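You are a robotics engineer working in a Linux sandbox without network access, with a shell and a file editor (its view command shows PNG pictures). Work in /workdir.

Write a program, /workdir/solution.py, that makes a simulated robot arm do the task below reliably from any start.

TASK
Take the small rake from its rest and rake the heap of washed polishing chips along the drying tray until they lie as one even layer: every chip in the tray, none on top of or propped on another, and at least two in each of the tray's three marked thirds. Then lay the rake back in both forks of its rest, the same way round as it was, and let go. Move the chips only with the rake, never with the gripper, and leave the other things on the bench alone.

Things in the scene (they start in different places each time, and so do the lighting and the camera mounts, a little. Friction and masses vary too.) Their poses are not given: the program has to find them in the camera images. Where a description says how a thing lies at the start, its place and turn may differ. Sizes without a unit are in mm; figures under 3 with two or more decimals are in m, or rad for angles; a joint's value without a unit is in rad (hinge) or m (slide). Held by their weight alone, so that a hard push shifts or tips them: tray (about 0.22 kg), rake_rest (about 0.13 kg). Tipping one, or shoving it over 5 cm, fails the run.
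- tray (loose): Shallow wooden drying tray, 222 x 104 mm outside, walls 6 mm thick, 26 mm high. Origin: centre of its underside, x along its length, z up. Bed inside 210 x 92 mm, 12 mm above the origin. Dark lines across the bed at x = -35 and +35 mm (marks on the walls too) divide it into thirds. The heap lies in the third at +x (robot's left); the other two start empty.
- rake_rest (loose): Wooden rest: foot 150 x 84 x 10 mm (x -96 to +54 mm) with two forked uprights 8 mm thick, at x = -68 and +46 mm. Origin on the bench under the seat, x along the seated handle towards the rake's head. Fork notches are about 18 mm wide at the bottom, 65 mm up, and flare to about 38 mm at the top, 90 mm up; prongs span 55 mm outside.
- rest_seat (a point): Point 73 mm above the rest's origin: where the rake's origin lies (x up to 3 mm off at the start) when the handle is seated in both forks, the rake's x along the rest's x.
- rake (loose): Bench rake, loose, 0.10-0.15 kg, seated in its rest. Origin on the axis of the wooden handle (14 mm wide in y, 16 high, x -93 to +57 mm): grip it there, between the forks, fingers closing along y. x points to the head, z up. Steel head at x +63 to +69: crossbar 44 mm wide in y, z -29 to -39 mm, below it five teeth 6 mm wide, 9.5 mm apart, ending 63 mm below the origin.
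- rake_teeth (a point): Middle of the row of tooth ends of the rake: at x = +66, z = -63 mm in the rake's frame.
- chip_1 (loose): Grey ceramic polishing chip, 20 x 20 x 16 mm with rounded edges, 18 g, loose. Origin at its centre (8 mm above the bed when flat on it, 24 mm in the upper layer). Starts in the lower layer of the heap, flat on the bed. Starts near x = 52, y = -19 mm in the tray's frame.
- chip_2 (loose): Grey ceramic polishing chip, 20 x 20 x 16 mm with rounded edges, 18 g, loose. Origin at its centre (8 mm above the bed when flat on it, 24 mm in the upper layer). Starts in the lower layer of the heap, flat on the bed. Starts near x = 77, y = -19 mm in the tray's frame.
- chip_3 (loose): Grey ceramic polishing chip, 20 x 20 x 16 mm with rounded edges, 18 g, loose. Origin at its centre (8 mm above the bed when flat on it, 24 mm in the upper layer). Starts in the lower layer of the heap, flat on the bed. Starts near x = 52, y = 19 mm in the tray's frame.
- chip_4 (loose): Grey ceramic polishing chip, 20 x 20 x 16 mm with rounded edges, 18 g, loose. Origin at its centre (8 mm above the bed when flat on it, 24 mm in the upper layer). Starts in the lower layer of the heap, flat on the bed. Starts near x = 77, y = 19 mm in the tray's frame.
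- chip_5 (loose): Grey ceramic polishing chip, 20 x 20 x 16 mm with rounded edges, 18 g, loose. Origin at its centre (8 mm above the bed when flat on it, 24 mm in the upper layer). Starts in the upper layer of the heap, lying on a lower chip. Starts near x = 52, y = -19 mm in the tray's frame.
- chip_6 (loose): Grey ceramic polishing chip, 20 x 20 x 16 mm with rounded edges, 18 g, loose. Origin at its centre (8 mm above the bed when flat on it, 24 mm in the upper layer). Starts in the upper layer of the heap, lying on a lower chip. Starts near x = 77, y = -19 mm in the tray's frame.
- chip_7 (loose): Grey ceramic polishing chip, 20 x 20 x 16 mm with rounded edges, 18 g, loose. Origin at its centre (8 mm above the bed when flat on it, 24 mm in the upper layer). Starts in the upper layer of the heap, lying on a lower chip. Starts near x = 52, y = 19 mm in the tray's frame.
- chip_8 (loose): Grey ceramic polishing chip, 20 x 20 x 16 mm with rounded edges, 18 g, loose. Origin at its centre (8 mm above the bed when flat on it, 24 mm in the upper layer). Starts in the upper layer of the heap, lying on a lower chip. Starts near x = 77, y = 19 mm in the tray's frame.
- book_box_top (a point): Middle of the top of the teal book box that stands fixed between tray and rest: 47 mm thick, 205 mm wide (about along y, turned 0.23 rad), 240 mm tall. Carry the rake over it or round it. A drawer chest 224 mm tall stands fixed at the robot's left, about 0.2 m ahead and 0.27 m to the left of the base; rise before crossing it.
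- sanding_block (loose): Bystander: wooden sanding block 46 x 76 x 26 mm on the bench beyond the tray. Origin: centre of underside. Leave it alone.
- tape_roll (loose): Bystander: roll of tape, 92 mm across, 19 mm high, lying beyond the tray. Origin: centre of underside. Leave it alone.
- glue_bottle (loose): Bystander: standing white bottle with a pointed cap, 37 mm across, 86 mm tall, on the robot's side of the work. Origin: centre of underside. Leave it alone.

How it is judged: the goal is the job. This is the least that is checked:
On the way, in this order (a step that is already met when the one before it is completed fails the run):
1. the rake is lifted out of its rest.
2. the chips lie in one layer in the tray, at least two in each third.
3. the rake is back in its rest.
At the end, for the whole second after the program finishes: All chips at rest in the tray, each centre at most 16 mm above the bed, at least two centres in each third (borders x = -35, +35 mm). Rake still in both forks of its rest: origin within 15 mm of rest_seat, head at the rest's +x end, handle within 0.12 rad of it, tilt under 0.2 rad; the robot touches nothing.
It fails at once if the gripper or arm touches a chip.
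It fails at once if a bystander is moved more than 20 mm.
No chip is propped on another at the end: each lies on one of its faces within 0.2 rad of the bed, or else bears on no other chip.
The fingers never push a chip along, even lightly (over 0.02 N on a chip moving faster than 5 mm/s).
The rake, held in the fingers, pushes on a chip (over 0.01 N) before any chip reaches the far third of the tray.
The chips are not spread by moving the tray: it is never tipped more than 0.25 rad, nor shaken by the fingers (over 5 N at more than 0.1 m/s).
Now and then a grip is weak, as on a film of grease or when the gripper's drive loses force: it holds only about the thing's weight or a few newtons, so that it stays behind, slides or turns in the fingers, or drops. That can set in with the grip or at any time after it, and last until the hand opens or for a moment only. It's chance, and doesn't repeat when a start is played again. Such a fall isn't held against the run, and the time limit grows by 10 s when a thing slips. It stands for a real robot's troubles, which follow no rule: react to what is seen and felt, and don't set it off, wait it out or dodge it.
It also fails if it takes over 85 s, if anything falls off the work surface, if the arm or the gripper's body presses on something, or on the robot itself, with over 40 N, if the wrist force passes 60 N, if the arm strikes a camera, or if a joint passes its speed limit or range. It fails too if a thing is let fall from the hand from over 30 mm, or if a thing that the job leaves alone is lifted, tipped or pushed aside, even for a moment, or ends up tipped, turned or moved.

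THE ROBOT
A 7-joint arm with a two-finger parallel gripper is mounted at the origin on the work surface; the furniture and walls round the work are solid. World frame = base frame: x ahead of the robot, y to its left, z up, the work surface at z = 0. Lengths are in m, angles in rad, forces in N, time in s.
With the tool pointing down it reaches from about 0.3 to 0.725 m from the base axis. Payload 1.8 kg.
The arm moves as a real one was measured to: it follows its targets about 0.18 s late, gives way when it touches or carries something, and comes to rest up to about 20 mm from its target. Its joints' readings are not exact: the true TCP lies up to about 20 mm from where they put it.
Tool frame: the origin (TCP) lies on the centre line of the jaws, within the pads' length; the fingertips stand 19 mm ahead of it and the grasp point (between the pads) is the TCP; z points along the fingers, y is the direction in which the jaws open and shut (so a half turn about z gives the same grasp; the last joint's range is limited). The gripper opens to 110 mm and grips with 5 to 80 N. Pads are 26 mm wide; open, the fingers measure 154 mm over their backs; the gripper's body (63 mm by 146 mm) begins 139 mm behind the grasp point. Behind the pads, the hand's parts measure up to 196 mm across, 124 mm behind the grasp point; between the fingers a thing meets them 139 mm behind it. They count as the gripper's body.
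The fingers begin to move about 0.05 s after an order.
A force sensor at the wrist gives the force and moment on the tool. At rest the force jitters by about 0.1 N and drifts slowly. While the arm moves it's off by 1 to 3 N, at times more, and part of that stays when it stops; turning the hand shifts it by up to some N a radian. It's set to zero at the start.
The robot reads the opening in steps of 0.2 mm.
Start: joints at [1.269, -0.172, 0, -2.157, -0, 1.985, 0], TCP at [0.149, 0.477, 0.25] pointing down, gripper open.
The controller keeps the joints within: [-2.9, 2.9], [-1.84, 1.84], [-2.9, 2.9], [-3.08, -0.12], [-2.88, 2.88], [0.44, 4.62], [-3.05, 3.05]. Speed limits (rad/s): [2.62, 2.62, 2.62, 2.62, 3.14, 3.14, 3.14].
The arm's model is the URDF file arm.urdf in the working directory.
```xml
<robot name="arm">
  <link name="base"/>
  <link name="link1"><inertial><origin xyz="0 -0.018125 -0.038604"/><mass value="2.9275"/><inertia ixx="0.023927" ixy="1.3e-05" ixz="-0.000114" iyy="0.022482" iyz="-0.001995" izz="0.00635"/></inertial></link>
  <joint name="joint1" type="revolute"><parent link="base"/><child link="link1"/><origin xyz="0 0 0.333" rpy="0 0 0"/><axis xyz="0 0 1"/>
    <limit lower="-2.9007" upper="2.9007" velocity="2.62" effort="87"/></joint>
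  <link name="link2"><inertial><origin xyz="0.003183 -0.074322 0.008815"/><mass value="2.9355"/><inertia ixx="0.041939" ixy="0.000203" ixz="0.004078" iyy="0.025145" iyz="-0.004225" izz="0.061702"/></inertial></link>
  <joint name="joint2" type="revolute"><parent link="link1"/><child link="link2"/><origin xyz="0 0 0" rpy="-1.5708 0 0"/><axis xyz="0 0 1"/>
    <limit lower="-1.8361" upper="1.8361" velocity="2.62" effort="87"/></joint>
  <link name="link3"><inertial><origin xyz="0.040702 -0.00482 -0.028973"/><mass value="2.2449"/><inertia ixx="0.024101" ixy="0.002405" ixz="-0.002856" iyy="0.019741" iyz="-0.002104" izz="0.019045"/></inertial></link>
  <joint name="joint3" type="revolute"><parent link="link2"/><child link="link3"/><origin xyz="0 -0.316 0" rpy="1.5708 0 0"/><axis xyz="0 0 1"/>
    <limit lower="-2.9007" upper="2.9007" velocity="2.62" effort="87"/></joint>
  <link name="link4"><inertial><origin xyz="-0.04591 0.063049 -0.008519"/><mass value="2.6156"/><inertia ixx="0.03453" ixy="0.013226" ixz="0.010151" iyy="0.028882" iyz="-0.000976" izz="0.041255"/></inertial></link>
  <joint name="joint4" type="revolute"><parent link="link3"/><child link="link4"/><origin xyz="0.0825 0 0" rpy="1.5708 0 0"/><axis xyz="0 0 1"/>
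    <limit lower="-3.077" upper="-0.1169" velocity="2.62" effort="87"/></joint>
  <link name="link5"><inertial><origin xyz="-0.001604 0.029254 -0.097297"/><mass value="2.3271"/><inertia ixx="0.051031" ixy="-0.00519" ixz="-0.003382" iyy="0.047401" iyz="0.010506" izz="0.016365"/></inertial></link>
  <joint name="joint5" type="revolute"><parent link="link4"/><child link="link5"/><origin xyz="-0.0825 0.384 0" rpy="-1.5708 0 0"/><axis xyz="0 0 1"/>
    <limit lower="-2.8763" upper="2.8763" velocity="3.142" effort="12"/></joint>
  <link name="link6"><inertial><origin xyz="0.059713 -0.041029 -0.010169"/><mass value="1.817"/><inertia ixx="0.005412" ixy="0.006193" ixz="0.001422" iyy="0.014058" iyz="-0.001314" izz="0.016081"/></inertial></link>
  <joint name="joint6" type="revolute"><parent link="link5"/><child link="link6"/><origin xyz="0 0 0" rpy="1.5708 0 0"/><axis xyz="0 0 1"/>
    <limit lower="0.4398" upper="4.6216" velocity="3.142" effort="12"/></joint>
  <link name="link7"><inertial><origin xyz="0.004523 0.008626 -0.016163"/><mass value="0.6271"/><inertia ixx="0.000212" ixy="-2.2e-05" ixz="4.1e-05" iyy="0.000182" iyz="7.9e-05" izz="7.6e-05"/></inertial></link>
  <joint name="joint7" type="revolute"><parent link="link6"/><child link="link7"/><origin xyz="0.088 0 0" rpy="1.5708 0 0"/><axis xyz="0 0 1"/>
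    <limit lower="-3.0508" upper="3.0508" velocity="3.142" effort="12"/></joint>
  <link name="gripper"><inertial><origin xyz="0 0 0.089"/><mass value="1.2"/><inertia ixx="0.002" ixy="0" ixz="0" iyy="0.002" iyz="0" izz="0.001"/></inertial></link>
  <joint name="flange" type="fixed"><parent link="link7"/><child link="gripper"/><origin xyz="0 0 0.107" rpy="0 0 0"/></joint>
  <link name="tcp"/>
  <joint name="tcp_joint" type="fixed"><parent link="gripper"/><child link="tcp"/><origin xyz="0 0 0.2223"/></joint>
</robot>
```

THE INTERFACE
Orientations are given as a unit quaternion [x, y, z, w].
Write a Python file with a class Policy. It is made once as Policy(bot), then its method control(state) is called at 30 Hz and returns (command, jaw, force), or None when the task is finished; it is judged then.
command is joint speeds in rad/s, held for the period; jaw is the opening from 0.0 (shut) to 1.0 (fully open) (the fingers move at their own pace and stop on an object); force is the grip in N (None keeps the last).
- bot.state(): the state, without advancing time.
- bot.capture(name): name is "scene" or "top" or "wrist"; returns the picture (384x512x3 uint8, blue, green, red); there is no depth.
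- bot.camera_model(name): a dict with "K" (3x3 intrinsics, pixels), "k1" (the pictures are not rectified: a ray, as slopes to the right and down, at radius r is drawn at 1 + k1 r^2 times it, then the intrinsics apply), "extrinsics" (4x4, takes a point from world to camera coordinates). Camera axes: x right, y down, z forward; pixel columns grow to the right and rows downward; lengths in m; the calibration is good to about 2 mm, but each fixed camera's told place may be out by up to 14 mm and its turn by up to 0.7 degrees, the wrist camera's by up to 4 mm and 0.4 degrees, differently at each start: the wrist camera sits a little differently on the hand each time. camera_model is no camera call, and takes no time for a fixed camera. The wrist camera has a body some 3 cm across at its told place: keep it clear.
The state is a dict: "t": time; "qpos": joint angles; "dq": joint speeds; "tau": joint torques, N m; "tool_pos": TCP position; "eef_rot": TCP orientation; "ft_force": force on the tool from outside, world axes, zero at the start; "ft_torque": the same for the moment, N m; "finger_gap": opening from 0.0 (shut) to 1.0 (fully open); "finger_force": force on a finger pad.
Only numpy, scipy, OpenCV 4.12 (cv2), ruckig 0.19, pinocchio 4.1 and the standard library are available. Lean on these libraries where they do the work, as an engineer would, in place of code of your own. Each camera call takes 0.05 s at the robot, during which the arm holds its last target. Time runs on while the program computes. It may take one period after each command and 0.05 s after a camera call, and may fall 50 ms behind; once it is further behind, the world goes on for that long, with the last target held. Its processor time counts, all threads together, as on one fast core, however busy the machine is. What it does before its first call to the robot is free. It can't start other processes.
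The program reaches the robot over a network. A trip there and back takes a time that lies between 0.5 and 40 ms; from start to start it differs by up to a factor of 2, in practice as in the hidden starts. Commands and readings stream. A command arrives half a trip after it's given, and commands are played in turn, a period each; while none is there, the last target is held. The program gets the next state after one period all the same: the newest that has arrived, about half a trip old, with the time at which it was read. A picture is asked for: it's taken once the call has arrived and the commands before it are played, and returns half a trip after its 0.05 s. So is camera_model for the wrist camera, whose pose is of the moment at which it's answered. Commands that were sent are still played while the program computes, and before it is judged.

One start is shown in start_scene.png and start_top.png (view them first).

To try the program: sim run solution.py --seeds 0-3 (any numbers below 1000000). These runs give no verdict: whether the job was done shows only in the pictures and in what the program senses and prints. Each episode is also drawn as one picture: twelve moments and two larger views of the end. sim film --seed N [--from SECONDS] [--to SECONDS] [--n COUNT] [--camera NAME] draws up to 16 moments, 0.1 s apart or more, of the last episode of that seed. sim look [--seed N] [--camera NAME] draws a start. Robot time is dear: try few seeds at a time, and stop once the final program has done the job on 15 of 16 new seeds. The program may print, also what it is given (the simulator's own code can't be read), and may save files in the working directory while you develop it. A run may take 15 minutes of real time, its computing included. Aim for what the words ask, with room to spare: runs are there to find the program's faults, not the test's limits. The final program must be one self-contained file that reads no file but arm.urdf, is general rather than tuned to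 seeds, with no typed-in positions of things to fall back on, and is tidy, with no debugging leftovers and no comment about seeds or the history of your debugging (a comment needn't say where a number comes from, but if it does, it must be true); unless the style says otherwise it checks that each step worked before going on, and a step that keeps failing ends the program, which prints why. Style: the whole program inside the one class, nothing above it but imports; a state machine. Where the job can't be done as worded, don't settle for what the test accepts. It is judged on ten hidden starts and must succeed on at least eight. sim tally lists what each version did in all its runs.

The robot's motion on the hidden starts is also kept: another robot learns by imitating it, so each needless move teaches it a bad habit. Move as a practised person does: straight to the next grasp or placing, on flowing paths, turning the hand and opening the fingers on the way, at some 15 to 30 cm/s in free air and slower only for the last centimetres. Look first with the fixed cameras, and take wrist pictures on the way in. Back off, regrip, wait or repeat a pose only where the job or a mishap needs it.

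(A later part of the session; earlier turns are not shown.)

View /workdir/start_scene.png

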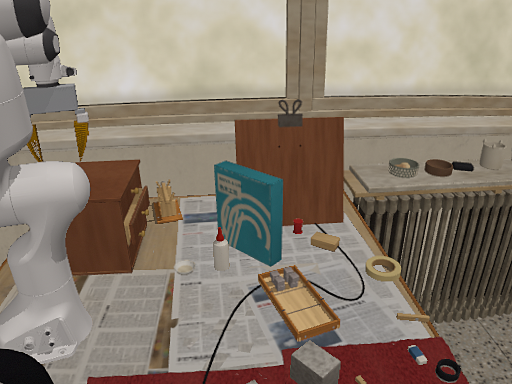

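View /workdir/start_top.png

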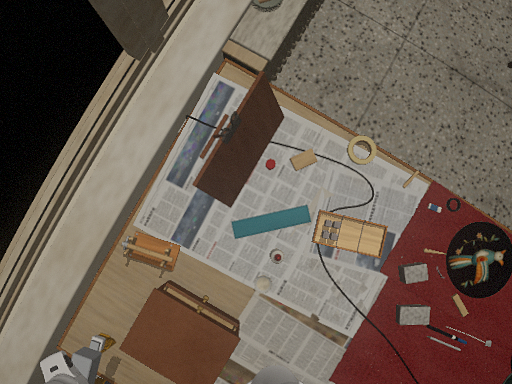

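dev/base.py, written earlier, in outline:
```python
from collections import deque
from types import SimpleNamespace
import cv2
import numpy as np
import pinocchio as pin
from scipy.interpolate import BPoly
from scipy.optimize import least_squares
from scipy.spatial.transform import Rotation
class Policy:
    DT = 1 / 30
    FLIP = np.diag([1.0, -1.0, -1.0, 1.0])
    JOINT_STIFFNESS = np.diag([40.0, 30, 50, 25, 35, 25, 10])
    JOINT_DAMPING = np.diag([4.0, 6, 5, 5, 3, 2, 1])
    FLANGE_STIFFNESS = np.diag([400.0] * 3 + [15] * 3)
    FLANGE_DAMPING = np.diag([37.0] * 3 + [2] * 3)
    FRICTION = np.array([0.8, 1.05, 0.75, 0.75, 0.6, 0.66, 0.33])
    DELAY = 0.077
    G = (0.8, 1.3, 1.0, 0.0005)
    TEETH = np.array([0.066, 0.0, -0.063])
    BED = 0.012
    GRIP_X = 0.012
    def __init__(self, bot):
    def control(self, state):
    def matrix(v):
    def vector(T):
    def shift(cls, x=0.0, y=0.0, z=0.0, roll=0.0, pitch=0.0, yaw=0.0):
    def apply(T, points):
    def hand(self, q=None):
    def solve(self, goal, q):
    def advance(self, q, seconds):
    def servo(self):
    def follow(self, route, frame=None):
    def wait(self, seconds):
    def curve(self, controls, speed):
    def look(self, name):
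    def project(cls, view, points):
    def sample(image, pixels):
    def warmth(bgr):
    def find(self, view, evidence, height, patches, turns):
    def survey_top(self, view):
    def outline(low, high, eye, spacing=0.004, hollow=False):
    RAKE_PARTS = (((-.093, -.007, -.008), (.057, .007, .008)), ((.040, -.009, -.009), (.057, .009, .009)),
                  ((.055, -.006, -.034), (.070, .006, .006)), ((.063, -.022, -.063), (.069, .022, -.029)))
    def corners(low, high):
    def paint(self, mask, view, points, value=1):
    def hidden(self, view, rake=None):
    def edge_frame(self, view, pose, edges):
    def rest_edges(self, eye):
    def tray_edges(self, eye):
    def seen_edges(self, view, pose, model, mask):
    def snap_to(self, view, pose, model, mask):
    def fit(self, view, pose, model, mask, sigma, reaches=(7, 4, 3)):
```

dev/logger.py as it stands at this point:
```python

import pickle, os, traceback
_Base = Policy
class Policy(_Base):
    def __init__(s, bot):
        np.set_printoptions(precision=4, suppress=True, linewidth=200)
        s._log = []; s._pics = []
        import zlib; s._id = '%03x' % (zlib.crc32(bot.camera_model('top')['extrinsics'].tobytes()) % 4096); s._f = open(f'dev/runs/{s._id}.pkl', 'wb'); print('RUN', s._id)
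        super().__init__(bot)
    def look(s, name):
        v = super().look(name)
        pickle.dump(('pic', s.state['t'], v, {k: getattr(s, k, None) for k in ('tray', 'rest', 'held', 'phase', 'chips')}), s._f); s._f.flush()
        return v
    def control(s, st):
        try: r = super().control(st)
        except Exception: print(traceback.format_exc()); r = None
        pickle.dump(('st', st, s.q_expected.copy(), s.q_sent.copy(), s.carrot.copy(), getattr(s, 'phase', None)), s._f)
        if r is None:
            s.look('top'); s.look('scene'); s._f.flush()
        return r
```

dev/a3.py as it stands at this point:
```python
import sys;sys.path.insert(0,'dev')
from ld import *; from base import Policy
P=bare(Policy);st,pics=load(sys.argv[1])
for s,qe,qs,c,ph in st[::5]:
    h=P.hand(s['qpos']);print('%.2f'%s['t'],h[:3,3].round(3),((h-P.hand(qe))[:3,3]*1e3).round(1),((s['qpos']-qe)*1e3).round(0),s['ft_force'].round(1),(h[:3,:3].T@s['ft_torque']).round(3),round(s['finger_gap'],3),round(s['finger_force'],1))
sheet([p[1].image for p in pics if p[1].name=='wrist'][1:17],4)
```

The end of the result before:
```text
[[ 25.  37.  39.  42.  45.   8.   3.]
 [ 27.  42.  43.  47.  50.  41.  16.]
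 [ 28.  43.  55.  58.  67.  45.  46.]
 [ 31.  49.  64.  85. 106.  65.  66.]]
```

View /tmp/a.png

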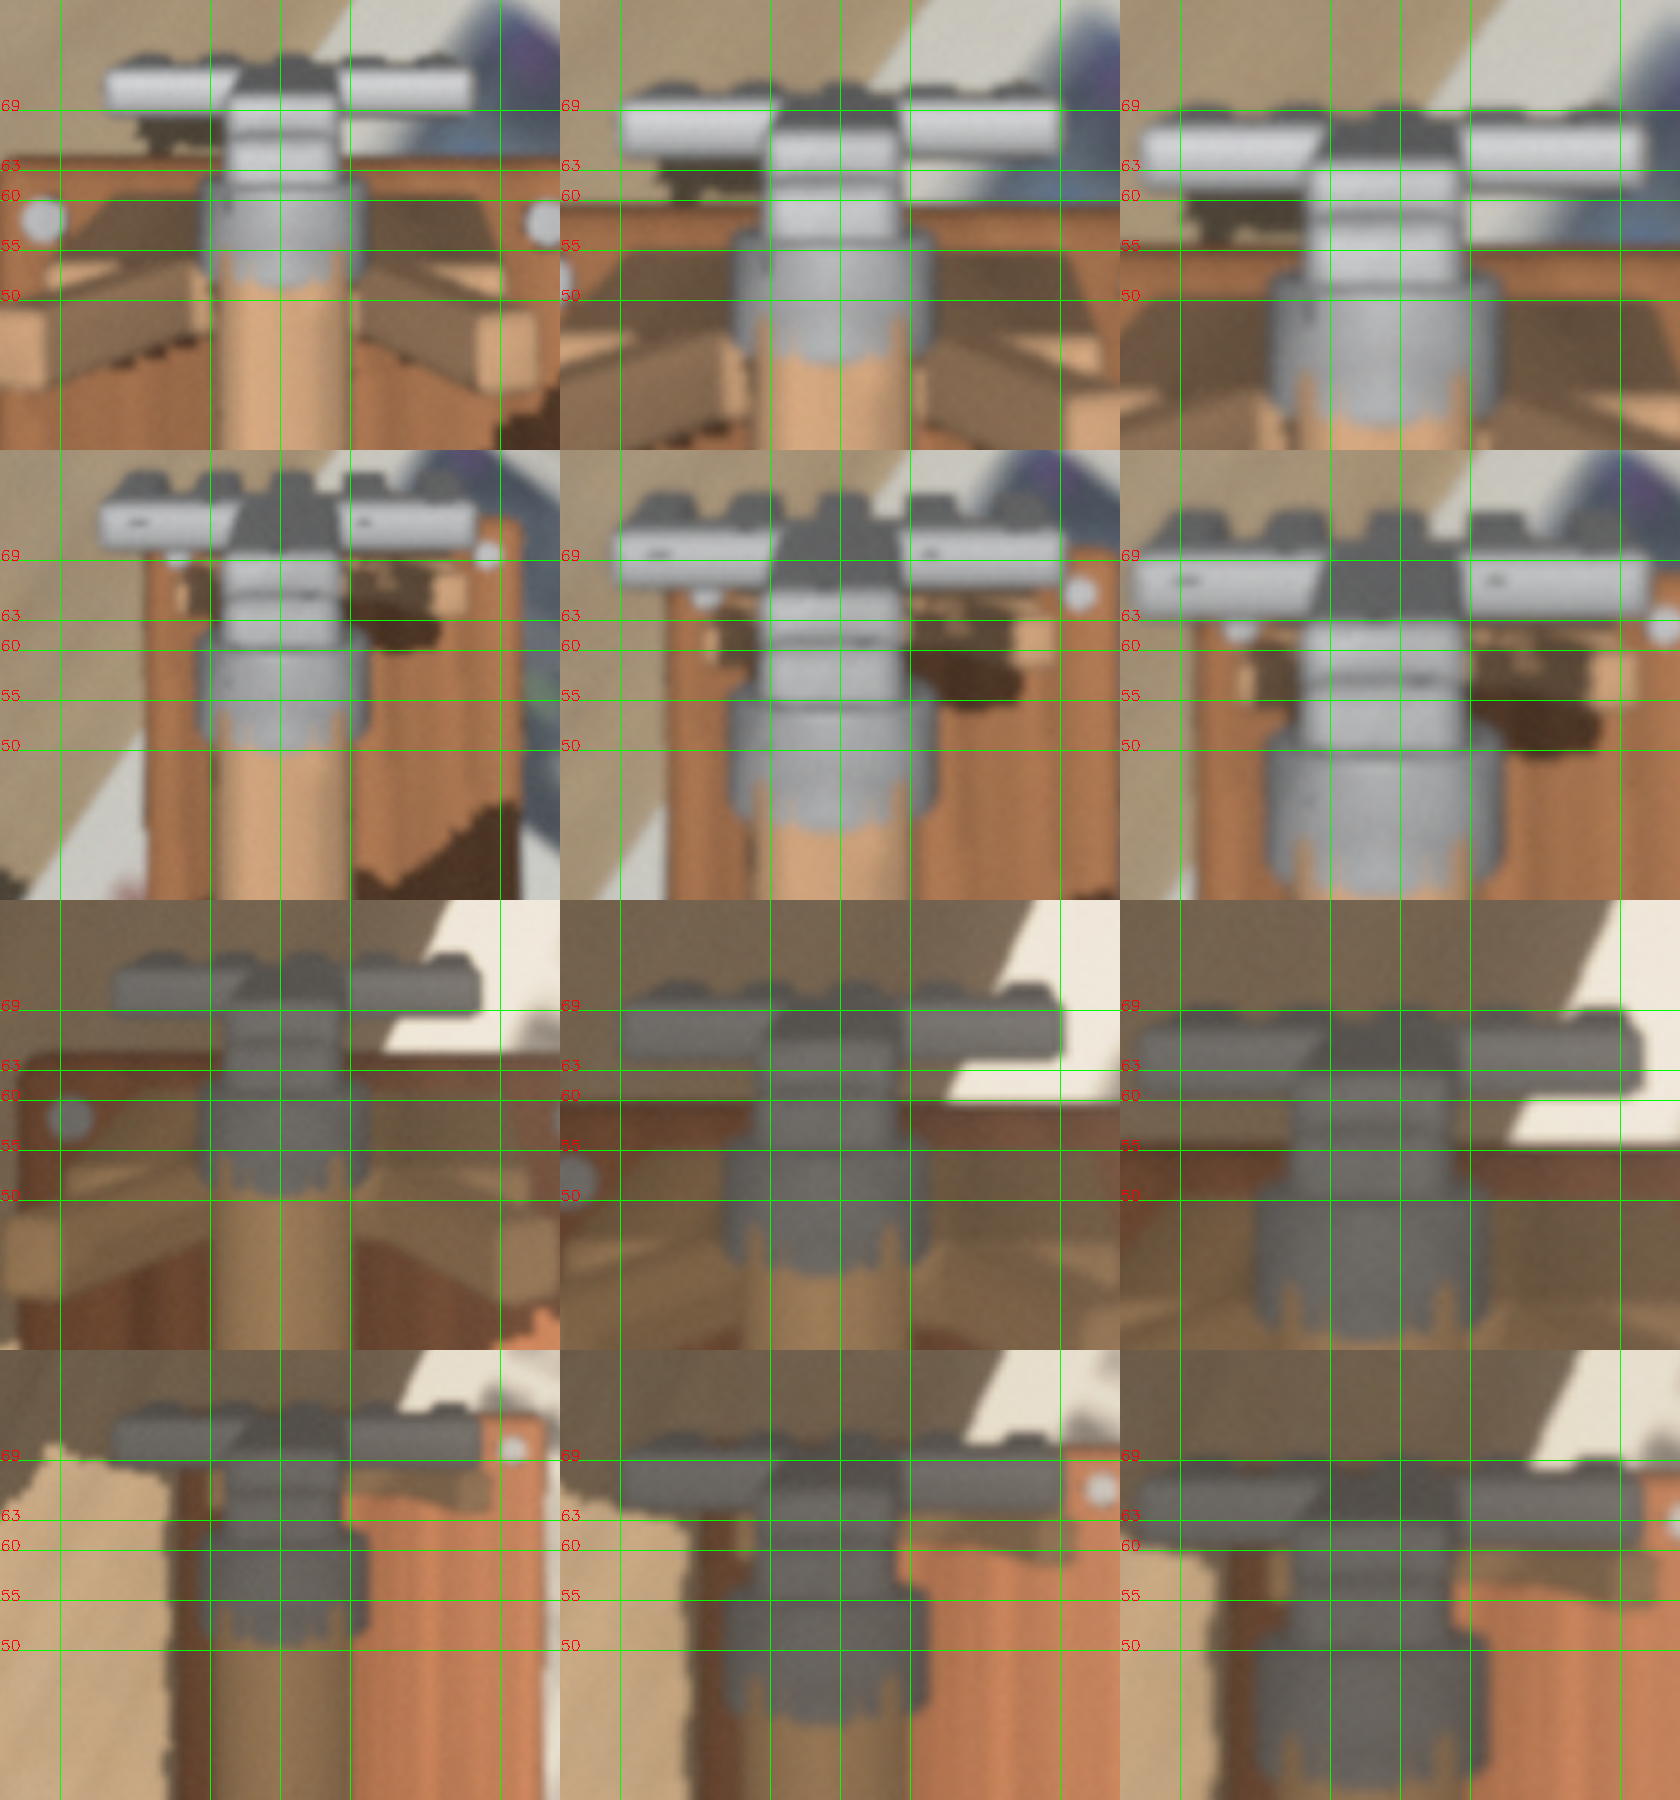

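```bash
cd /workdir; cat > solution.py <<'E'
from collections import deque
from itertools import product
from types import SimpleNamespace

import cv2
import numpy as np
import pinocchio as pin
from scipy.interpolate import BPoly
from scipy.spatial.transform import Rotation


class Policy:
    """Rakes the heap of chips into one layer and lays the rake back in its rest.

    A state machine: each state is a generator that yields once per control period and returns the next state.
    Poses are 4x4 matrices in the frame of the joint readings. The wrist camera measures things in that same frame,
    so the readings' errors cancel. The "hand" frame is the TCP's with z up, so that it matches the held rake's.
    """

    DT = 1 / 30

    # The arm's drive as identified from logged runs: springs and dampers at joints and flange, friction, delay.
    JOINT_STIFFNESS = np.diag([40.0, 30, 50, 25, 35, 25, 10])
    JOINT_DAMPING = np.diag([4.0, 6, 5, 5, 3, 2, 1])
    FLANGE_STIFFNESS = np.diag([400.0] * 3 + [15] * 3)
    FLANGE_DAMPING = np.diag([37.0] * 3 + [2] * 3)
    FRICTION = np.array([0.8, 1.05, 0.75, 0.75, 0.6, 0.66, 0.33])
    DELAY = 0.077

    JAW_SPAN = 0.11
    JAW_OPEN = 0.38
    GRIP_FORCE = 70.0
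    GRIP_X = 0.020  # between the forks, towards the rake's balance point
    SEAT = 0.073
    TEETH = np.array([0.066, 0.0, -0.063])
    FERRULE = np.array([0.050, 0.0, 0.009])  # where the handle's wood meets steel
    RAKE_PARTS = (((-0.093, -0.007, -0.008), (0.050, 0.007, 0.008)), ((0.049, -0.009, -0.009), (0.060, 0.009, 0.009)),
                  ((0.060, -0.006, -0.034), (0.070, 0.006, 0.005)), ((0.063, -0.022, -0.063), (0.069, 0.022, -0.029)))

    BED = 0.012
    BORDER = 0.035
    LANE = 0.019  # the heap's two rows lie this far either side of the tray's axis
    DRAW_HEIGHT = 0.006  # teeth above the bed to move both layers
    SKIM_HEIGHT = 0.0188  # teeth above the bed to move only what stands above one layer
    PASS_HEIGHT = 0.050  # teeth above the bed to clear the heap

    class Failure(Exception):
        """The job cannot go on."""

    class Mishap(Exception):
        """The present move is broken off; the argument is the state that deals with it."""

    def __init__(self, bot):
        cv2.setNumThreads(1)
        self.model = pin.buildModelFromUrdf("arm.urdf")
        self.data = self.model.createData()
        self.bot = bot
        self.state = bot.state()
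        q = np.array(self.state["qpos"])
        self.q_plan = self.q_ref = self.q_sent = q
        self.dq_ref, self.play, self.trim = np.zeros((3, 7))
        self.ref_log = deque([(self.state["t"], q)], maxlen=12)
        self.halt()
        self.jaw = 1.0
        self.cameras = {name: bot.camera_model(name) for name in ("top", "scene", "wrist")}
        self.hand_eye = self.cameras["wrist"]["extrinsics"] @ self.hand()
        self.tray = self.rest = self.box = self.rake = None
        self.held = None  # the rake's pose in the hand
        self.spread = False
        self.strokes = []
        self.tries = {}
        self.phase = "survey"
        self.machine = self.run()

    def control(self, state):
        self.state = state
        if next(self.machine, "ended") == "ended":
            return None
        return self.servo(), self.jaw, self.GRIP_FORCE

    def run(self):
        try:
            while self.phase != "done":
                try:
                    self.phase = yield from getattr(self, self.phase)()
                except self.Mishap as mishap:
                    self.phase = mishap.args[0]
        except self.Failure as failure:
            print(f"Stopped in state '{self.phase}' at {self.state['t']:.1f} s: {failure}")

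    def attempt(self, what, limit):
        self.tries[what] = self.tries.get(what, 0) + 1
        if self.tries[what] > limit:
            raise self.Failure(f"could not {what} in {limit} tries")

    # ------------------------------------------------------------------ states

    def survey(self):
        """Find tray, rest and box with the top camera."""
        self.attempt("find the tray, the rest and the box", 3)
        view = self.look("top")
        warm = self.warmth(view.image)
        thin = cv2.dilate(cv2.morphologyEx(warm, cv2.MORPH_TOPHAT, np.ones((7, 7))), np.ones((2, 2)))
        turns = np.pi / 2 + np.arange(-0.8, 0.81, 0.08)
        self.tray = self.find(view, thin / 0.08 - 0.5, 0.02, turns,
                              [(0, 0.126, 0.067, -1), (0, 0.112, 0.053, 1), (0, 0.103, 0.044, 0)])
        self.rest = self.find(view, (warm - 0.15) / 0.11, 0.01, turns,
                              [(-0.021, 0.09, 0.057, -1), (-0.021, 0.075, 0.042, 1), (0, 0.1, 0.012, 0)])
        self.box = self.find(view, (-0.04 - warm) / 0.09, 0.24, [np.pi / 2 + 0.23],
                             [(0, 0.118, 0.039, -1), (0, 0.1025, 0.0235, 1)])
        if self.tray is None or self.rest is None or self.box is None:
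            yield
            return "survey"
        self.box_by_tray = np.linalg.inv(self.tray) @ self.box
        self.rake = self.rest @ self.pose(z=self.SEAT)
        self.centre_on_fingers(self.look("wrist"))
        self.plan_first_strokes()
        return "reach"

    def reach(self):
        """Rise over the chest and come down above the rest."""
        self.jaw = self.JAW_OPEN
        start, goal = self.carrot, self.vector(self.grip_pose())
        yield from self.follow(self.curve([start, self.at_height(start + 0.2 * (goal - start), 0.33),
                                           self.at_height(goal, 0.37), self.at_height(goal, 0.17)], 0.27))
        return "aim"

    def aim(self):
        """Close in on the seated handle, guided by the wrist camera."""
        self.attempt("find the rake in its rest", 6)
        if not self.locate_rest(search=True):
            yield from self.wait(0.3)
            return "aim"
        yield from self.follow([(self.pose(z=0.05), 0.15), (self.pose(z=0.028), 0.08)], self.grip_pose)
        if not self.locate_rest():
            yield from self.follow([(self.pose(z=0.09), 0.15)], self.grip_pose)
            return "aim"
        return "grip"

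    def grip(self):
        self.attempt("get a firm hold of the rake", 5)
        yield from self.follow([(self.pose(), 0.06)], self.grip_pose)
        yield from self.arrive(0.0025)
        self.jaw = 0.0
        yield from self.wait(0.2)
        yield from self.until(lambda: self.state["finger_force"] > 0.8 * self.GRIP_FORCE, 0.4)
        if not 0.007 < self.gap() < 0.021:
            return "let_go"
        self.take_hold()
        return "lift"

    def lift(self):
        yield from self.follow([(self.pose(z=0.015) @ self.grip_pose(), 0.08),
                                (self.pose(z=0.035) @ self.grip_pose(), 0.15)])
        return "carry_back" if self.spread else "carry_out"

    def carry_out(self):
        """Over the box and down to the tray, whose heap end is kept in view ahead of the rake's head."""
        lane = self.strokes[0].lane if self.strokes else 0.0
        route = self.over_box(self.tray_frame() @ self.teeth_at(0.04 if self.strokes else -0.02, lane, 0.115))
        yield from self.follow(route[:4])
        self.check_hold(self.look("wrist"))
        yield from self.follow(route[4:])
        return "find_tray"

    def find_tray(self):
        self.attempt("find the tray from above", 8)
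        if self.locate_tray(search=True) is None:
            yield from self.follow([(self.teeth_at(0.01, 0.0, 0.13), 0.15)], self.tray_frame)
            yield from self.wait(0.4)
            return "find_tray"
        return "stroke" if self.strokes else "inspect"

    def stroke(self):
        """Set the teeth down at the stroke's first point and draw them along the tray through the others."""
        stroke = self.strokes.pop(0)
        lane, (x0, height), lean = stroke.lane, stroke.path[0], self.lean(stroke)

        def move(points, guard=None):
            return self.follow([(self.teeth_at(x, lane, h, lean), v) for x, h, v in points], self.tray_frame, guard)

        way = np.sign(stroke.path[-1][0] - x0)
        yield from move([(x0, self.PASS_HEIGHT, 0.17), (x0, 0.036, 0.07)])
        if self.locate_tray() is None:
            self.strokes.insert(0, stroke)
            return "find_tray"
        if height < self.SKIM_HEIGHT:
            yield from move([(x0, height, 0.055)], "blocked")
            yield from self.wait(0.1, "blocked")
        else:
            yield from move([(x0, height, 0.07)], "blocked")
        for x, h in stroke.path[1:]:
            yield from move([(x, h, 0.09 if h == height else 0.05)], "blocked")
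            height = h
        yield from move([(x + 0.003 * way, self.PASS_HEIGHT, 0.12)])
        self.check_hold(self.look("wrist"))
        return "stroke" if self.strokes else "inspect"

    def blocked(self):
        """The teeth met something firm: lift them off and look again."""
        self.attempt("draw the rake without it catching", 4)
        print(f"{self.state['t']:.1f} s: the rake caught on something")
        self.halt()
        self.strokes = []
        yield from self.follow([(self.pose(z=0.045) @ self.hand(), 0.12)])
        return "inspect"

    def inspect(self):
        """Look the tray over while rising from it; go home if the layer is even, else plan another stroke."""
        x, y, _ = self.apply(np.linalg.inv(self.tray_frame()) @ self.matrix(self.carrot) @ self.held, self.TEETH)
        side = -np.sign(y) * 0.012
        views = []
        for spot in ((min(x, 0.005), side, 0.10), (0.01, 2 * side, 0.125), (0.045, 2 * side, 0.15)):
            yield from self.follow([(self.teeth_at(*spot), 0.13)], self.tray_frame)
            views.append(self.locate_tray())
        self.look("scene")
        self.spread = True
        return "carry_back"

    def carry_back(self):
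        yield from self.follow(self.over_box(self.pose(z=0.085) @ self.seat_pose()))
        return "lay"

    def lay(self):
        """Lower the handle into both forks until they take its weight."""
        self.attempt("lay the rake in its rest", 5)
        self.locate_rest(search=True)
        yield from self.follow([(self.pose(z=0.05), 0.14), (self.pose(z=0.032), 0.07)], self.seat_pose)
        self.locate_rest()
        yield from self.follow([(self.pose(z=0.0), 0.05)], self.seat_pose)
        yield from self.arrive(0.003)
        return "let_go"

    def let_go(self):
        self.held = None
        self.jaw = self.JAW_OPEN
        yield from self.until(lambda: self.gap() > 0.03, 0.8)
        yield from self.follow([(self.pose(z=0.06) @ self.matrix(self.carrot), 0.15)])
        yield from self.wait(0.4)
        return "done" if self.locate_rest() and self.spread else "aim"

    # ------------------------------------------------------------------ planning

    def plan_first_strokes(self):
        """One row is drawn into the middle third and its top skimmed on into the far one; the other is only skimmed."""
        def strokes(lane):
            return [SimpleNamespace(lane=lane, path=[(0.0975, self.DRAW_HEIGHT), (0.006, self.DRAW_HEIGHT),
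                                                     (0.008, self.SKIM_HEIGHT), (-0.068, self.SKIM_HEIGHT)]),
                    SimpleNamespace(lane=-lane, path=[(0.100, self.SKIM_HEIGHT), (0.012, self.SKIM_HEIGHT)])]
        self.strokes = min(strokes(self.LANE), strokes(-self.LANE), key=lambda s: abs(self.lean(s[0])))

    def lean(self, stroke):
        """The least roll of the hand that keeps its body clear of the box during a stroke."""
        body = np.array(list(product((-0.032, 0, 0.032), np.linspace(-0.073, 0.073, 9), (0.135,))))

        def clearance(roll):
            points = np.vstack([self.apply(self.teeth_at(x, stroke.lane, h, roll), body) for x, h in stroke.path])
            outside = abs(self.apply(np.linalg.inv(self.box_by_tray), points) - (0, 0, 0.12)) - (0.1025, 0.0235, 0.12)
            return min(np.linalg.norm(np.maximum(outside, 0), axis=1).min(), 0.018) - 0.01 * abs(roll)
        return max((0.0, 0.04, -0.04, 0.08, -0.08, 0.12, -0.12), key=clearance)

    def over_box(self, goal):
        start, goal = self.carrot, self.vector(goal)
        middle = np.r_[self.box[:3, 3], (start[3:] + goal[3:]) / 2]
        above = [self.at_height(p, 0.37) for p in (start, start, middle, goal, goal)]
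        return self.curve([start, *above, goal], 0.29)

    def grip_pose(self):
        return self.rake @ self.pose(x=self.GRIP_X)

    def seat_pose(self):
        return self.level(self.rest) @ self.pose(z=self.SEAT) @ np.linalg.inv(self.held)

    def tray_frame(self):
        return self.level(self.tray)

    def teeth_at(self, x, y, height, roll=0.0):
        """The hand's pose in the tray's frame that puts the teeth's ends at a place above the bed."""
        held = self.pose(x=-self.GRIP_X) if self.held is None else self.held
        return self.pose(x, y, self.BED + height, roll) @ self.pose(*-self.apply(held, self.TEETH))

    # ------------------------------------------------------------------ motion

    def follow(self, route, frame=None, guard=None):
        """Lead the carrot through (pose, speed) pairs. The hand trails it smoothly, so routes flow into each other."""
        spare = self.DT
        for pose, speed in route:
            while True:
                goal = self.vector(pose if frame is None else frame() @ pose)
                step = goal - self.carrot
                need = max(np.linalg.norm(step[:3]) / speed, np.linalg.norm(step[3:]) / 1.2)
                if need <= spare:
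                    self.carrot, spare = goal, spare - need
                    break
                self.carrot = self.carrot + step * spare / need
                yield from self.tick(guard)
                spare = self.DT
        yield from self.tick(guard)

    def tick(self, guard=None):
        """Let one period pass; with a guard, break off to that state if the hand is pushed on."""
        yield
        if guard is None:
            self.free_force = self.free_force + 0.15 * (self.state["ft_force"] - self.free_force)
        elif np.linalg.norm(self.state["ft_force"] - self.free_force) > 5.5:
            raise self.Mishap(guard)

    def wait(self, seconds, guard=None):
        for _ in range(round(seconds / self.DT)):
            yield from self.tick(guard)

    def until(self, condition, seconds):
        for _ in range(round(seconds / self.DT)):
            if condition():
                return
            yield from self.tick()

    def arrive(self, tolerance):
        yield from self.until(lambda: np.linalg.norm(self.hand()[:3, 3] - self.carrot[:3]) < tolerance, 0.7)

    def halt(self):
        """Make the place where the hand now is its goal."""
        self.carrot = self.vector(self.hand())
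        self.trail = deque([self.carrot] * 11, maxlen=11)
        self.free_force = np.array(self.state["ft_force"])

    def curve(self, controls, speed):
        points = BPoly(np.array(controls)[:, None], [0, 1])(np.linspace(0, 1, 25)[1:])
        return [(self.matrix(p), speed) for p in points]

    def servo(self):
        """Joint speeds that make the soft arm follow the smoothed carrot, its friction and load allowed for."""
        self.trail.append(self.carrot)
        weights = np.hanning(len(self.trail) + 2)[1:-1]
        now = self.state["t"]
        if now > self.ref_log[-1][0] + 0.001:
            self.advance_reference(min(now - self.ref_log[-1][0], 1.0), now)
        self.q_plan = self.solve(self.matrix(weights @ np.array(self.trail) / weights.sum()), self.q_plan)
        ddq = self.advance_reference(self.DT, now + self.DT)
        times, references = zip(*self.ref_log)
        self.q_expected = np.array([np.interp(now - self.DELAY, times, joint) for joint in np.transpose(references)])
        error = np.clip(self.q_expected - self.state["qpos"], -0.02, 0.02)

        J = self.jacobian(self.q_ref, "gripper")
        stiffness = self.JOINT_STIFFNESS + J.T @ self.FLANGE_STIFFNESS @ J
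        damping = self.JOINT_DAMPING + J.T @ self.FLANGE_DAMPING @ J
        self.play = np.clip(self.play + (self.dq_ref + error) * self.DT / 0.0005, -1, 1)
        self.trim = np.clip(self.trim + 1.3 * stiffness @ error * self.DT, -2 * self.FRICTION, 2 * self.FRICTION)
        load = 1.0 if self.held is None else 2.2
        torque = (pin.crba(self.model, self.data, self.q_ref) @ ddq + damping @ self.dq_ref
                  + self.FRICTION * self.play + load * J[2] + self.trim)
        target = self.q_ref + np.linalg.solve(stiffness, torque) + 0.8 * error
        speed = np.clip((target - self.q_sent) / self.DT, -1.8, 1.8)
        self.q_sent = self.q_sent + speed * self.DT
        return speed

    def advance_reference(self, seconds, time):
        """Move the reference after the plan with about the arm's own lag; returns its acceleration."""
        steps = int(np.ceil(seconds / 0.005))
        for _ in range(steps):
            ddq = (self.q_plan - self.q_ref - 0.12 * self.dq_ref) / 0.007
            self.dq_ref = self.dq_ref + seconds / steps * ddq
            self.q_ref = self.q_ref + seconds / steps * self.dq_ref
        self.ref_log.append((time, self.q_ref))
        return ddq

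    def solve(self, goal, q):
        """Inverse kinematics, with the redundant third joint left where it is."""
        for _ in range(3):
            hand = self.hand(q)
            error = np.r_[goal[:3, 3] - hand[:3, 3], pin.log3(goal[:3, :3] @ hand[:3, :3].T)]
            J = self.jacobian(q, "tcp") * (1, 1, 0, 1, 1, 1, 1)
            q = q + J.T @ np.linalg.solve(J @ J.T + 1e-4 * np.eye(6), error)
        return np.clip(q, self.model.lowerPositionLimit + 0.06, self.model.upperPositionLimit - 0.06)

    def jacobian(self, q, frame):
        return pin.computeFrameJacobian(self.model, self.data, q, self.model.getFrameId(frame), pin.LOCAL_WORLD_ALIGNED)

    def hand(self, q=None):
        pin.framesForwardKinematics(self.model, self.data, np.array(self.state["qpos"] if q is None else q))
        return self.data.oMf[self.model.getFrameId("tcp")].homogeneous * (1, -1, -1, 1)

    def gap(self):
        return self.state["finger_gap"] * self.JAW_SPAN

    # ------------------------------------------------------------------ finding tray and rest

    def find(self, view, evidence, height, turns, patches):
        """Best place on the bench for a pattern of nested (x, half length, half width, weight) rectangles."""
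        step = 0.005
        X, Y = np.mgrid[0.15:0.9:step, -0.6:0.7:step]
        plan = self.sample(np.clip(evidence, 0, 1), self.project(view, np.dstack([X, Y, np.full_like(X, height)])))
        n = int(np.hypot(*patches[0][1:3]) / step) + 1
        U, V = np.mgrid[-n:n + 1, -n:n + 1] * step
        best, pose = 0.4, None
        for turn in turns:
            u, v = U * np.cos(turn) + V * np.sin(turn), V * np.cos(turn) - U * np.sin(turn)
            kernel = np.zeros_like(u)
            for x, half_x, half_y, weight in patches:
                cover = np.clip((half_x - abs(u - x)) / step + 0.5, 0, 1) * np.clip((half_y - abs(v)) / step + 0.5, 0, 1)
                kernel += cover * (weight - kernel)
            plus, minus = np.maximum(kernel, 0), np.maximum(-kernel, 0)
            score = cv2.matchTemplate(plan, (plus / plus.sum() - minus / minus.sum()).astype(np.float32), cv2.TM_CCORR)
            i, j = np.unravel_index(score.argmax(), score.shape)
            if score[i, j] > best:
                best, pose = score[i, j], self.pose(X[i + n, j + n], Y[i + n, j + n], yaw=turn)
        return pose

    def centre_on_fingers(self, view):
        """Correct the wrist camera's sideways mounting error by where it sees the two fingertips."""
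        image = view.image.astype(np.float32)
        yellow = (image[..., 1] - image[..., 0]) / (image.sum(2) + 12)
        X, across = np.mgrid[-0.004:0.0041:0.001, -0.010:0.0101:0.0002]
        offset = 0.0
        for side in (-1, 1):
            tip = np.dstack([X, side * (view.gap / 2 + across), np.full_like(X, -0.019)])
            profile = self.sample(yellow, self.project(view, self.apply(view.hand, tip))).mean(0)
            offset += side * across[0, 5 + np.argmax(profile[10:] - profile[:-10])] / 2
        self.hand_eye = self.hand_eye @ self.pose(y=np.clip(offset, -0.005, 0.005))

    def locate_rest(self, search=False):
        """Measure the rest, and with an empty hand the rake in it, by the wrist camera. True if that worked."""
        view = self.look("wrist")
        if self.held is not None:
            self.check_hold(view)
        rest = self.fit(view, self.rest, self.rest_edges, (0.03, 0.03, 0.02, 0.002, 0.002, 0.2), search)
        if rest is None:
            return False
        self.rest = rest
        if self.held is None:
            rake = self.fit(view, self.level(rest) @ self.pose(z=self.SEAT), self.handle_edges,
                            (0.02, 0.02, 0.0002, 0.002, 0.002, 0.03), reaches=(9, 4, 3))
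            if rake is None:
                return False
            self.rake = self.level(rake)
        return True

    def locate_tray(self, search=False):
        """Measure the tray by the wrist camera. Returns the view, or None if the tray is not seen well enough."""
        view = self.look("wrist")
        self.check_hold(view)
        view.tray = self.fit(view, self.tray, self.tray_edges, (0.03, 0.03, 0.02, 0.005, 0.005, 0.2), search)
        if view.tray is None:
            return None
        self.tray = view.tray
        return view

    @staticmethod
    def edge(start, end, warmer, spacing=0.004):
        """Points along a straight edge, each with the edge's direction and a point on its warmer side."""
        run = np.subtract(end, start)
        points = np.linspace(start, end, int(np.linalg.norm(run) / spacing) + 1)
        return np.stack([points, np.broadcast_to(run / np.linalg.norm(run), points.shape), points + warmer], 1)

    def outline(self, low, high, eye):
        """The edges on the silhouette of a box that is warmer than its surroundings."""
        low, high, edges = np.array(low), np.array(high), []
        for axis in range(3):
            a, b = (axis + 1) % 3, (axis + 2) % 3
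            for (at_a, faces_a), (at_b, faces_b) in product(*(((low[k], eye[k] < low[k]), (high[k], eye[k] > high[k]))
                                                              for k in (a, b))):
                if faces_a != faces_b:
                    ends = np.zeros((2, 3))
                    ends[:, axis], ends[:, a], ends[:, b] = (low[axis] + 0.004, high[axis] - 0.004), at_a, at_b
                    edges.append(self.edge(*ends, (low + high) / 2 - ends.mean(0), 0.004 if axis else 0.005))
        return edges

    def rest_edges(self, eye):
        foot = np.vstack(self.outline((-0.096, -0.042, 0), (0.054, 0.042, 0.010), eye))
        return foot[(abs(foot[:, 0, 1]) > 0.030) | ((foot[:, 0, 0] > 0) & (abs(foot[:, 0, 1]) > 0.014))]

    def handle_edges(self, eye):
        sides = [self.edge((-0.025, y, 0.002), (0.028, y, 0.002), (0, y, 0)) for y in (-0.007, 0.007)]
        half = np.array([0, 0.003, 0])
        return np.vstack(sides + [self.edge(self.FERRULE - half, self.FERRULE + half, (-0.003, 0, 0), 0.0007)])

    def tray_edges(self, eye):
        edges = self.outline((-0.111, -0.052, 0), (0.111, 0.052, 0.025), eye)
        for side in (-1, 1):
            z = self.BED if side * eye[0] < 0.105 else 0.025
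            edges.append(self.edge((side * 0.105, -0.040, z), (side * 0.105, 0.040, z), (side * 0.003, 0, 0)))
            z = self.BED if side * eye[1] < 0.046 else 0.025
            edges.append(self.edge((-0.099, side * 0.046, z), (0.099, side * 0.046, z), (0, side * 0.003, 0), 0.005))
            for x in (side * 0.0012 - self.BORDER, side * 0.0012 + self.BORDER):
                edges.append(self.edge((x, -0.040, self.BED), (x, 0.040, self.BED), (side * 0.003, 0, 0), 0.008))
        return np.vstack(edges)

    def edge_pixels(self, view, pose, edges):
        """Where edge points are drawn, and their normals in the picture, which point to the warmer side."""
        at = self.project(view, self.apply(pose, edges[:, 0]))
        along = self.project(view, self.apply(pose, edges[:, 0] + 0.001 * edges[:, 1])) - at
        normal = along[:, ::-1] * (1, -1) / np.linalg.norm(along, axis=1, keepdims=True)
        warmer = self.project(view, self.apply(pose, edges[:, 2])) - at
        return at, normal * np.sign((warmer * normal).sum(1, keepdims=True))

    def search_nearby(self, view, pose, model, hidden):
        """The best match of a model's edges within a few centimetres of a pose."""
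        warm = cv2.blur(self.warmth(view.image), (3, 3))
        warm[hidden > 0] = np.nan
        shifts = np.mgrid[-12:13, -12:13, :1].reshape(3, -1).T * 0.0035
        moves = self.project(view, pose[:3, 3] + shifts) - self.project(view, pose[:3, 3])
        edges = model(np.linalg.inv(view.T @ pose)[:3, 3])
        found = []
        for turn in (-0.05, 0, 0.05):
            at, normal = self.edge_pixels(view, pose @ self.pose(yaw=turn), edges)
            at = at + moves[:, None]
            step = self.sample(warm, at + 2.5 * normal) - self.sample(warm, at - 2.5 * normal)
            score = np.nan_to_num(np.clip(step, -0.02, 0.1) - 0.035).sum(1)
            found.append((score.max(), self.pose(*shifts[score.argmax()]) @ pose @ self.pose(yaw=turn)))
        return max(found, key=lambda f: f[0])[1]

    def fit(self, view, pose, model, spread, search=False, reaches=(7, 4, 3)):
        """Fit a model's edges to the picture. None unless edges both along and across the thing bear the pose out."""
        hidden = self.hidden(view)
        if search:
            pose = self.search_nearby(view, pose, model, hidden)
        image, change = view.image.astype(np.float32), np.zeros(6)
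        for reach in reaches:
            current = pose @ self.matrix(change)
            edges = model(np.linalg.inv(view.T @ current)[:3, 3])
            at, normal = self.edge_pixels(view, current, edges)
            shown = self.sample(hidden, at[None])[0] == 0
            if shown.sum() < 12:
                return None
            edges, at, normal = edges[shown], at[shown], normal[shown]
            found, clear = self.find_steps(image, at, normal, reach)

            def misses(x):
                drawn = self.project(view, self.apply(pose @ self.matrix(x), edges[:, 0]))
                return np.r_[np.where(clear, ((drawn - found) * normal).sum(1), 99), 2 * x / spread]

            for _ in range(3):
                miss = misses(change)
                J = np.array([misses(change + d) - miss for d in 1e-5 * np.eye(6)]).T / 1e-5
                weight = np.r_[1 / (1 + (4 * miss[:-6] / reach) ** 2), np.ones(6)]
                change = change - np.linalg.solve(J.T * weight @ J, J.T * weight @ miss)
        hit, across = abs(misses(change)[:-6]) < 1.4, edges[:, 1, 1] != 0
        self.dbg = (hit[across].sum(), across.sum(), hit[~across].sum(), (~across).sum())
        if hit[across].sum() < max(5, 0.3 * across.sum()) or hit[~across].sum() < max(8, 0.5 * (~across).sum()):
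            return None
        return pose @ self.matrix(change)

    def find_steps(self, image, at, normal, reach):
        """The strongest rise in warmth along each normal, placed where the two sides' colours mix evenly."""
        offsets = np.arange(-reach - 2.5, reach + 2.6, 0.5)
        colour = self.sample(image, at[:, None] + normal[:, None] * offsets[:, None])
        warm = self.warmth(colour)
        rise = warm[:, 7:-3] - warm[:, 3:-7]
        rows, k = np.arange(len(at))[:, None], rise.argmax(1)[:, None]
        window = colour[rows, k + np.arange(11)]
        middle = self.warmth((window[:, 0] + window[:, -1]) / 2)[:, None]
        above = np.clip((self.warmth(window) - middle) / np.maximum(rise[rows, k] / 4, 0.005) + 0.5, 0, 1).sum(1)
        return at + normal * (offsets[k[:, 0] + 10] + 0.25 - 0.5 * above)[:, None], rise.max(1) > 0.025

    # ------------------------------------------------------------------ the rake in the hand

    def take_hold(self):
        x, _, z = (np.linalg.inv(self.hand()) @ self.rake)[:3, 3]
        self.held = self.pose(x, 0, z)

    def check_hold(self, view):
        pass

    # ------------------------------------------------------------------ pictures

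    def look(self, name):
        """Take a picture. It shows the moment at which the call began, so the hand's pose is traced back to it."""
        before = self.bot.state()
        image = self.bot.capture(name)
        after = self.state = self.bot.state()
        back = 0.05 / max(after["t"] - before["t"], 0.05)
        hand = self.hand(after["qpos"] + back * (before["qpos"] - after["qpos"]))
        camera = self.cameras[name]
        T = self.hand_eye @ np.linalg.inv(hand) if name == "wrist" else camera["extrinsics"]
        return SimpleNamespace(name=name, image=image, K=camera["K"], k1=camera["k1"], T=T, hand=hand, gap=self.gap())

    def hidden(self, view, rake=True):
        """Mask of the picture's border and of what the fingers and the held rake cover."""
        mask = np.pad(np.zeros(np.subtract(view.image.shape[:2], 4), np.uint8), 2, constant_values=1)
        solids = [np.array([(x, side * (view.gap / 2 + y), z)
                            for z, half, depth in ((-0.019, 0.008, 0.003), (0.04, 0.013, 0.024), (0.11, 0.015, 0.036))
                            for x in (-half, half) for y in (0, depth)]) for side in (-1, 1)]
        if rake and self.held is not None:
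            solids += [self.apply(self.held, self.corners(*part)) for part in self.RAKE_PARTS]
        for solid in solids:
            self.paint(mask, view, self.apply(view.hand, solid))
        return cv2.dilate(mask, np.ones((7, 7), np.uint8))

    def paint(self, mask, view, points):
        cv2.fillConvexPoly(mask, cv2.convexHull(np.round(self.project(view, points) * 8).astype(np.int32)), 1, shift=3)
        return mask

    @classmethod
    def project(cls, view, points):
        seen = cls.apply(view.T, points)
        slope = seen[..., :2] / np.maximum(seen[..., 2:], 0.01)
        r2 = np.minimum((slope * slope).sum(-1, keepdims=True), 1.5)
        return slope * (1 + view.k1 * r2) * np.diag(view.K)[:2] + view.K[:2, 2]

    @staticmethod
    def sample(image, pixels):
        return cv2.remap(image, pixels.astype(np.float32), None, cv2.INTER_LINEAR, borderMode=cv2.BORDER_REPLICATE)

    @staticmethod
    def warmth(bgr):
        """Red less blue as a share of brightness: high on wood, near zero on paper, steel and chips, even in shadow."""
        blue, green, red = np.moveaxis(bgr.astype(np.float32), -1, 0)
        return (red - blue) / (blue + green + red + 12)

    # ------------------------------------------------------------------ geometry

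    @staticmethod
    def matrix(vector):
        T = np.eye(4)
        T[:3, :3], T[:3, 3] = pin.rpy.rpyToMatrix(np.array(vector[3:], float)), vector[:3]
        return T

    @staticmethod
    def vector(T):
        return np.r_[T[:3, 3], pin.rpy.matrixToRpy(T[:3, :3])]

    @classmethod
    def pose(cls, x=0.0, y=0.0, z=0.0, roll=0.0, pitch=0.0, yaw=0.0):
        return cls.matrix([x, y, z, roll, pitch, yaw])

    @classmethod
    def level(cls, T):
        return cls.pose(*T[:3, 3], yaw=cls.vector(T)[5])

    @staticmethod
    def at_height(vector, z):
        return np.r_[vector[:2], z, vector[3:]]

    @staticmethod
    def apply(T, points):
        return points @ T[:3, :3].T + T[:3, 3]

    @staticmethod
    def corners(low, high):
        return np.array(list(product(*zip(low, high))))
E
cat > dev/logger.py <<'E'


import pickle, os, traceback, zlib
_Base = Policy
class Policy(_Base):
    def __init__(s, bot):
        np.set_printoptions(precision=4, suppress=True, linewidth=200)
        s._id = '%03x' % (zlib.crc32(bot.camera_model('top')['extrinsics'].tobytes()) % 4096); s._f = open(f'dev/runs/{s._id}.pkl', 'wb'); print('RUN', s._id)
        s._ph = None; s._line = []
        super().__init__(bot)
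    def look(s, name):
        v = super().look(name)
        pickle.dump(('pic', s.state['t'], v, {k: getattr(s, k, None) for k in ('tray', 'rest', 'held', 'phase', 'rake', 'box')}), s._f)
        return v
    def fit(s, view, pose, model, *a, **k):
        s.dbg = None; r = super().fit(view, pose, model, *a, **k)
        if r is None or VERBOSE: print('  fit', round(s.state['t'], 2), s.phase, view.name, model.__name__, None if r is None else s.vector(r), np.array(s.dbg))
        return r
    def control(s, st):
        try: r = super().control(st)
        except Exception: print(traceback.format_exc()); r = None
        if s.phase != s._ph: s._ph = s.phase; s._line.append('%s@%.1f' % (s.phase, st['t']))
        pickle.dump(('st', st, getattr(s, 'q_expected', s.q_sent).copy(), s.q_sent.copy(), s.carrot.copy(), s.phase), s._f)
        if r is None:
            print(' '.join(s._line)); s.look('top'); s.look('scene'); s._f.flush()
        return r
VERBOSE = 0
E
sed -i 's/from base import Policy/sys.path.insert(0,"."); from solution import Policy/' dev/a3.py dev/a5.py dev/a6.py
(cat solution.py dev/logger.py; echo VERBOSE=1) > dev/try.py; sim run dev/try.py --seeds 5-7
```

```text
seed 5: ran (21.3 s)
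  peaks (forces smoothed over 0.04 s; joint_speed as a share of its limit): {'wrist_N': 6.77, 'joint_speed': 0.25}
  printed:
    RUN 792
      fit 1.89 aim wrist rest_edges [ 0.4347  0.2199 -0.0005 -0.     -0.      1.2641] [16 16 50 52]
      fit 1.89 aim wrist handle_edges [0.4323 0.2181 0.0725 0.     0.     1.2643] [ 9  9 19 21]
      fit 2.58 aim wrist rest_edges [ 0.4323  0.2225 -0.0002 -0.     -0.      1.2724] [17 17 28 30]
      fit 2.58 aim wrist handle_edges [ 0.4297  0.2206  0.0728  0.     -0.      1.2719] [ 9  9 28 28]
      fit 6.78 find_tray wrist tray_edges [ 0.5608 -0.251   0.0077 -0.0006 -0.0003  1.4158] [ 55  74  97 105]
      fit 7.5 stroke wrist tray_edges [ 0.5606 -0.2462  0.0079 -0.0009  0.001   1.4138] [58 60 64 91]
      fit 11.94 stroke wrist tray_edges [ 0.5605 -0.2451  0.0067 -0.0009  0.0016  1.4149] [59 60 83 91]
      fit 14.04 inspect wrist tray_edges [ 0.561  -0.2469  0.0063 -0.0011  0.0018  1.4115] [ 67  80 129 142]
      fit 14.33 inspect wrist tray_edges [ 0.5611 -0.248   0.0072 -0.0013  0.0016  1.4138] [ 78  80 137 149]
      fit 14.72 inspect wrist tray_edges [ 0.5611 -0.2492  0.0073 -0.0019  0.0015  1.4163] [ 73  80 131 135]
      fit 17.36 lay wrist rest_edges [ 0.4353  0.2205 -0.0027 -0.     -0.      1.2587] [14 14 34 38]
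      fit 17.94 lay wrist rest_edges None [ 3  3 27 29]
      fit 19.89 let_go wrist rest_edges [ 0.4372  0.2215  0.0002 -0.0001 -0.0001  1.2567] [17 17 25 27]
      fit 19.89 let_go wrist handle_edges [ 0.4368  0.2205  0.0732  0.     -0.      1.2574] [ 9  9 28 28]
    reach@0.0 aim@1.8 grip@2.5 lift@3.6 carry_out@3.9 stroke@6.7 inspect@13.5 carry_back@14.7 lay@17.3 let_go@18.9 done@19.8
seed 6: ran (22.47 s)
  peaks (forces smoothed over 0.04 s; joint_speed as a share of its limit): {'wrist_N': 5.7, 'joint_speed': 0.22}
  printed:
    RUN 952
      fit 1.99 aim wrist rest_edges [ 0.5322  0.3189  0.0067 -0.     -0.      1.44  ] [15 16 52 52]
      fit 1.99 aim wrist handle_edges [0.5308 0.321  0.0797 0.     0.     1.4417] [ 9  9 24 25]
      fit 2.64 aim wrist rest_edges [ 0.5297  0.321   0.0062 -0.     -0.      1.4442] [17 17 28 28]
      fit 2.64 aim wrist handle_edges [ 0.5278  0.3231  0.0792  0.     -0.      1.4457] [ 9  9 28 28]
      fit 7.22 find_tray wrist tray_edges [ 0.6143 -0.2681  0.0132 -0.0006 -0.0003  1.4727] [ 62  69 103 105]
      fit 7.9 stroke wrist tray_edges [ 0.6146 -0.2638  0.0134 -0.0009  0.0001  1.4757] [56 60 85 91]
      fit 12.34 stroke wrist tray_edges [ 0.6144 -0.2626  0.0126 -0.0011  0.0005  1.4722] [58 60 89 91]
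      fit 14.44 inspect wrist tray_edges [ 0.6146 -0.2641  0.0118 -0.0012  0.0006  1.4701] [ 75  80 134 144]
      fit 14.73 inspect wrist tray_edges [ 0.6142 -0.2654  0.0129 -0.0014  0.0005  1.4722] [ 80  80 147 152]
      fit 15.12 inspect wrist tray_edges [ 0.6147 -0.2665  0.0128 -0.0018  0.0002  1.473 ] [ 77  81 134 139]
      fit 18.08 lay wrist rest_edges [ 0.5324  0.3189  0.0055 -0.     -0.      1.4409] [14 14 39 39]
      fit 18.68 lay wrist rest_edges None [ 3  3 31 31]
      fit 21.06 let_go wrist rest_edges [ 0.5345  0.3215  0.0063 -0.     -0.      1.4267] [17 17 28 28]
      fit 21.06 let_go wrist handle_edges [ 0.5336  0.3198  0.0793  0.     -0.      1.4218] [ 9  9 28 28]
    reach@0.0 aim@1.9 grip@2.6 lift@3.6 carry_out@4.0 stroke@7.2 inspect@13.9 carry_back@15.1 lay@18.0 let_go@20.0 done@21.0
seed 7: ran (21.52 s)
  peaks (forces smoothed over 0.04 s; joint_speed as a share of its limit): {'wrist_N': 5.92, 'joint_speed': 0.32}
  printed:
    RUN c02
      fit 1.79 aim wrist rest_edges [ 0.4884  0.3596  0.004  -0.      0.      1.7413] [16 16 51 51]
      fit 1.79 aim wrist handle_edges [ 0.4859  0.3624  0.077  -0.     -0.      1.7413] [ 9  9 20 20]
      fit 2.44 aim wrist rest_edges [ 0.4853  0.3618  0.0041 -0.      0.      1.7422] [16 17 31 31]
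      fit 2.44 aim wrist handle_edges [ 0.4826  0.3645  0.0771  0.     -0.      1.7418] [ 9  9 28 28]
      fit 6.88 find_tray wrist tray_edges [ 0.6652 -0.144   0.0083 -0.0001 -0.0001  1.3791] [ 50  55 127 128]
      fit 7.57 stroke wrist tray_edges [ 0.6641 -0.1396  0.0081 -0.0001  0.0005  1.3817] [54 60 82 88]
      fit 12.01 stroke wrist tray_edges [ 0.6643 -0.1402  0.0094 -0.0006  0.001   1.3826] [58 60 81 87]
      fit 14.07 inspect wrist tray_edges [ 0.6649 -0.1416  0.0084 -0.0012  0.0011  1.3849] [ 70  82 131 141]
      fit 14.36 inspect wrist tray_edges [ 0.665  -0.1418  0.0087 -0.0014  0.0011  1.3816] [ 73  80 143 153]
      fit 14.75 inspect wrist tray_edges [ 0.6651 -0.1422  0.0084 -0.0015  0.0011  1.3793] [ 74  78 136 145]
      fit 17.62 lay wrist rest_edges [ 0.4884  0.3597  0.002  -0.      0.      1.741 ] [14 14 37 37]
      fit 18.2 lay wrist rest_edges None [ 3  3 30 30]
      fit 20.12 let_go wrist rest_edges [ 0.4885  0.3629  0.0044 -0.      0.      1.7409] [17 17 28 29]
      fit 20.12 let_go wrist handle_edges [ 0.4887  0.3602  0.0774  0.     -0.      1.7418] [ 9  9 28 28]
    reach@0.0 aim@1.7 grip@2.4 lift@3.4 carry_out@3.8 stroke@6.8 inspect@13.5 carry_back@14.7 lay@17.6 let_go@19.1 done@20.1
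seed 5 drawn, picture: /workdir/pics/film_10_5.png
seed 6 drawn, picture: /workdir/pics/film_10_6.png
seed 7 drawn, picture: /workdir/pics/film_10_7.png
3 run
```

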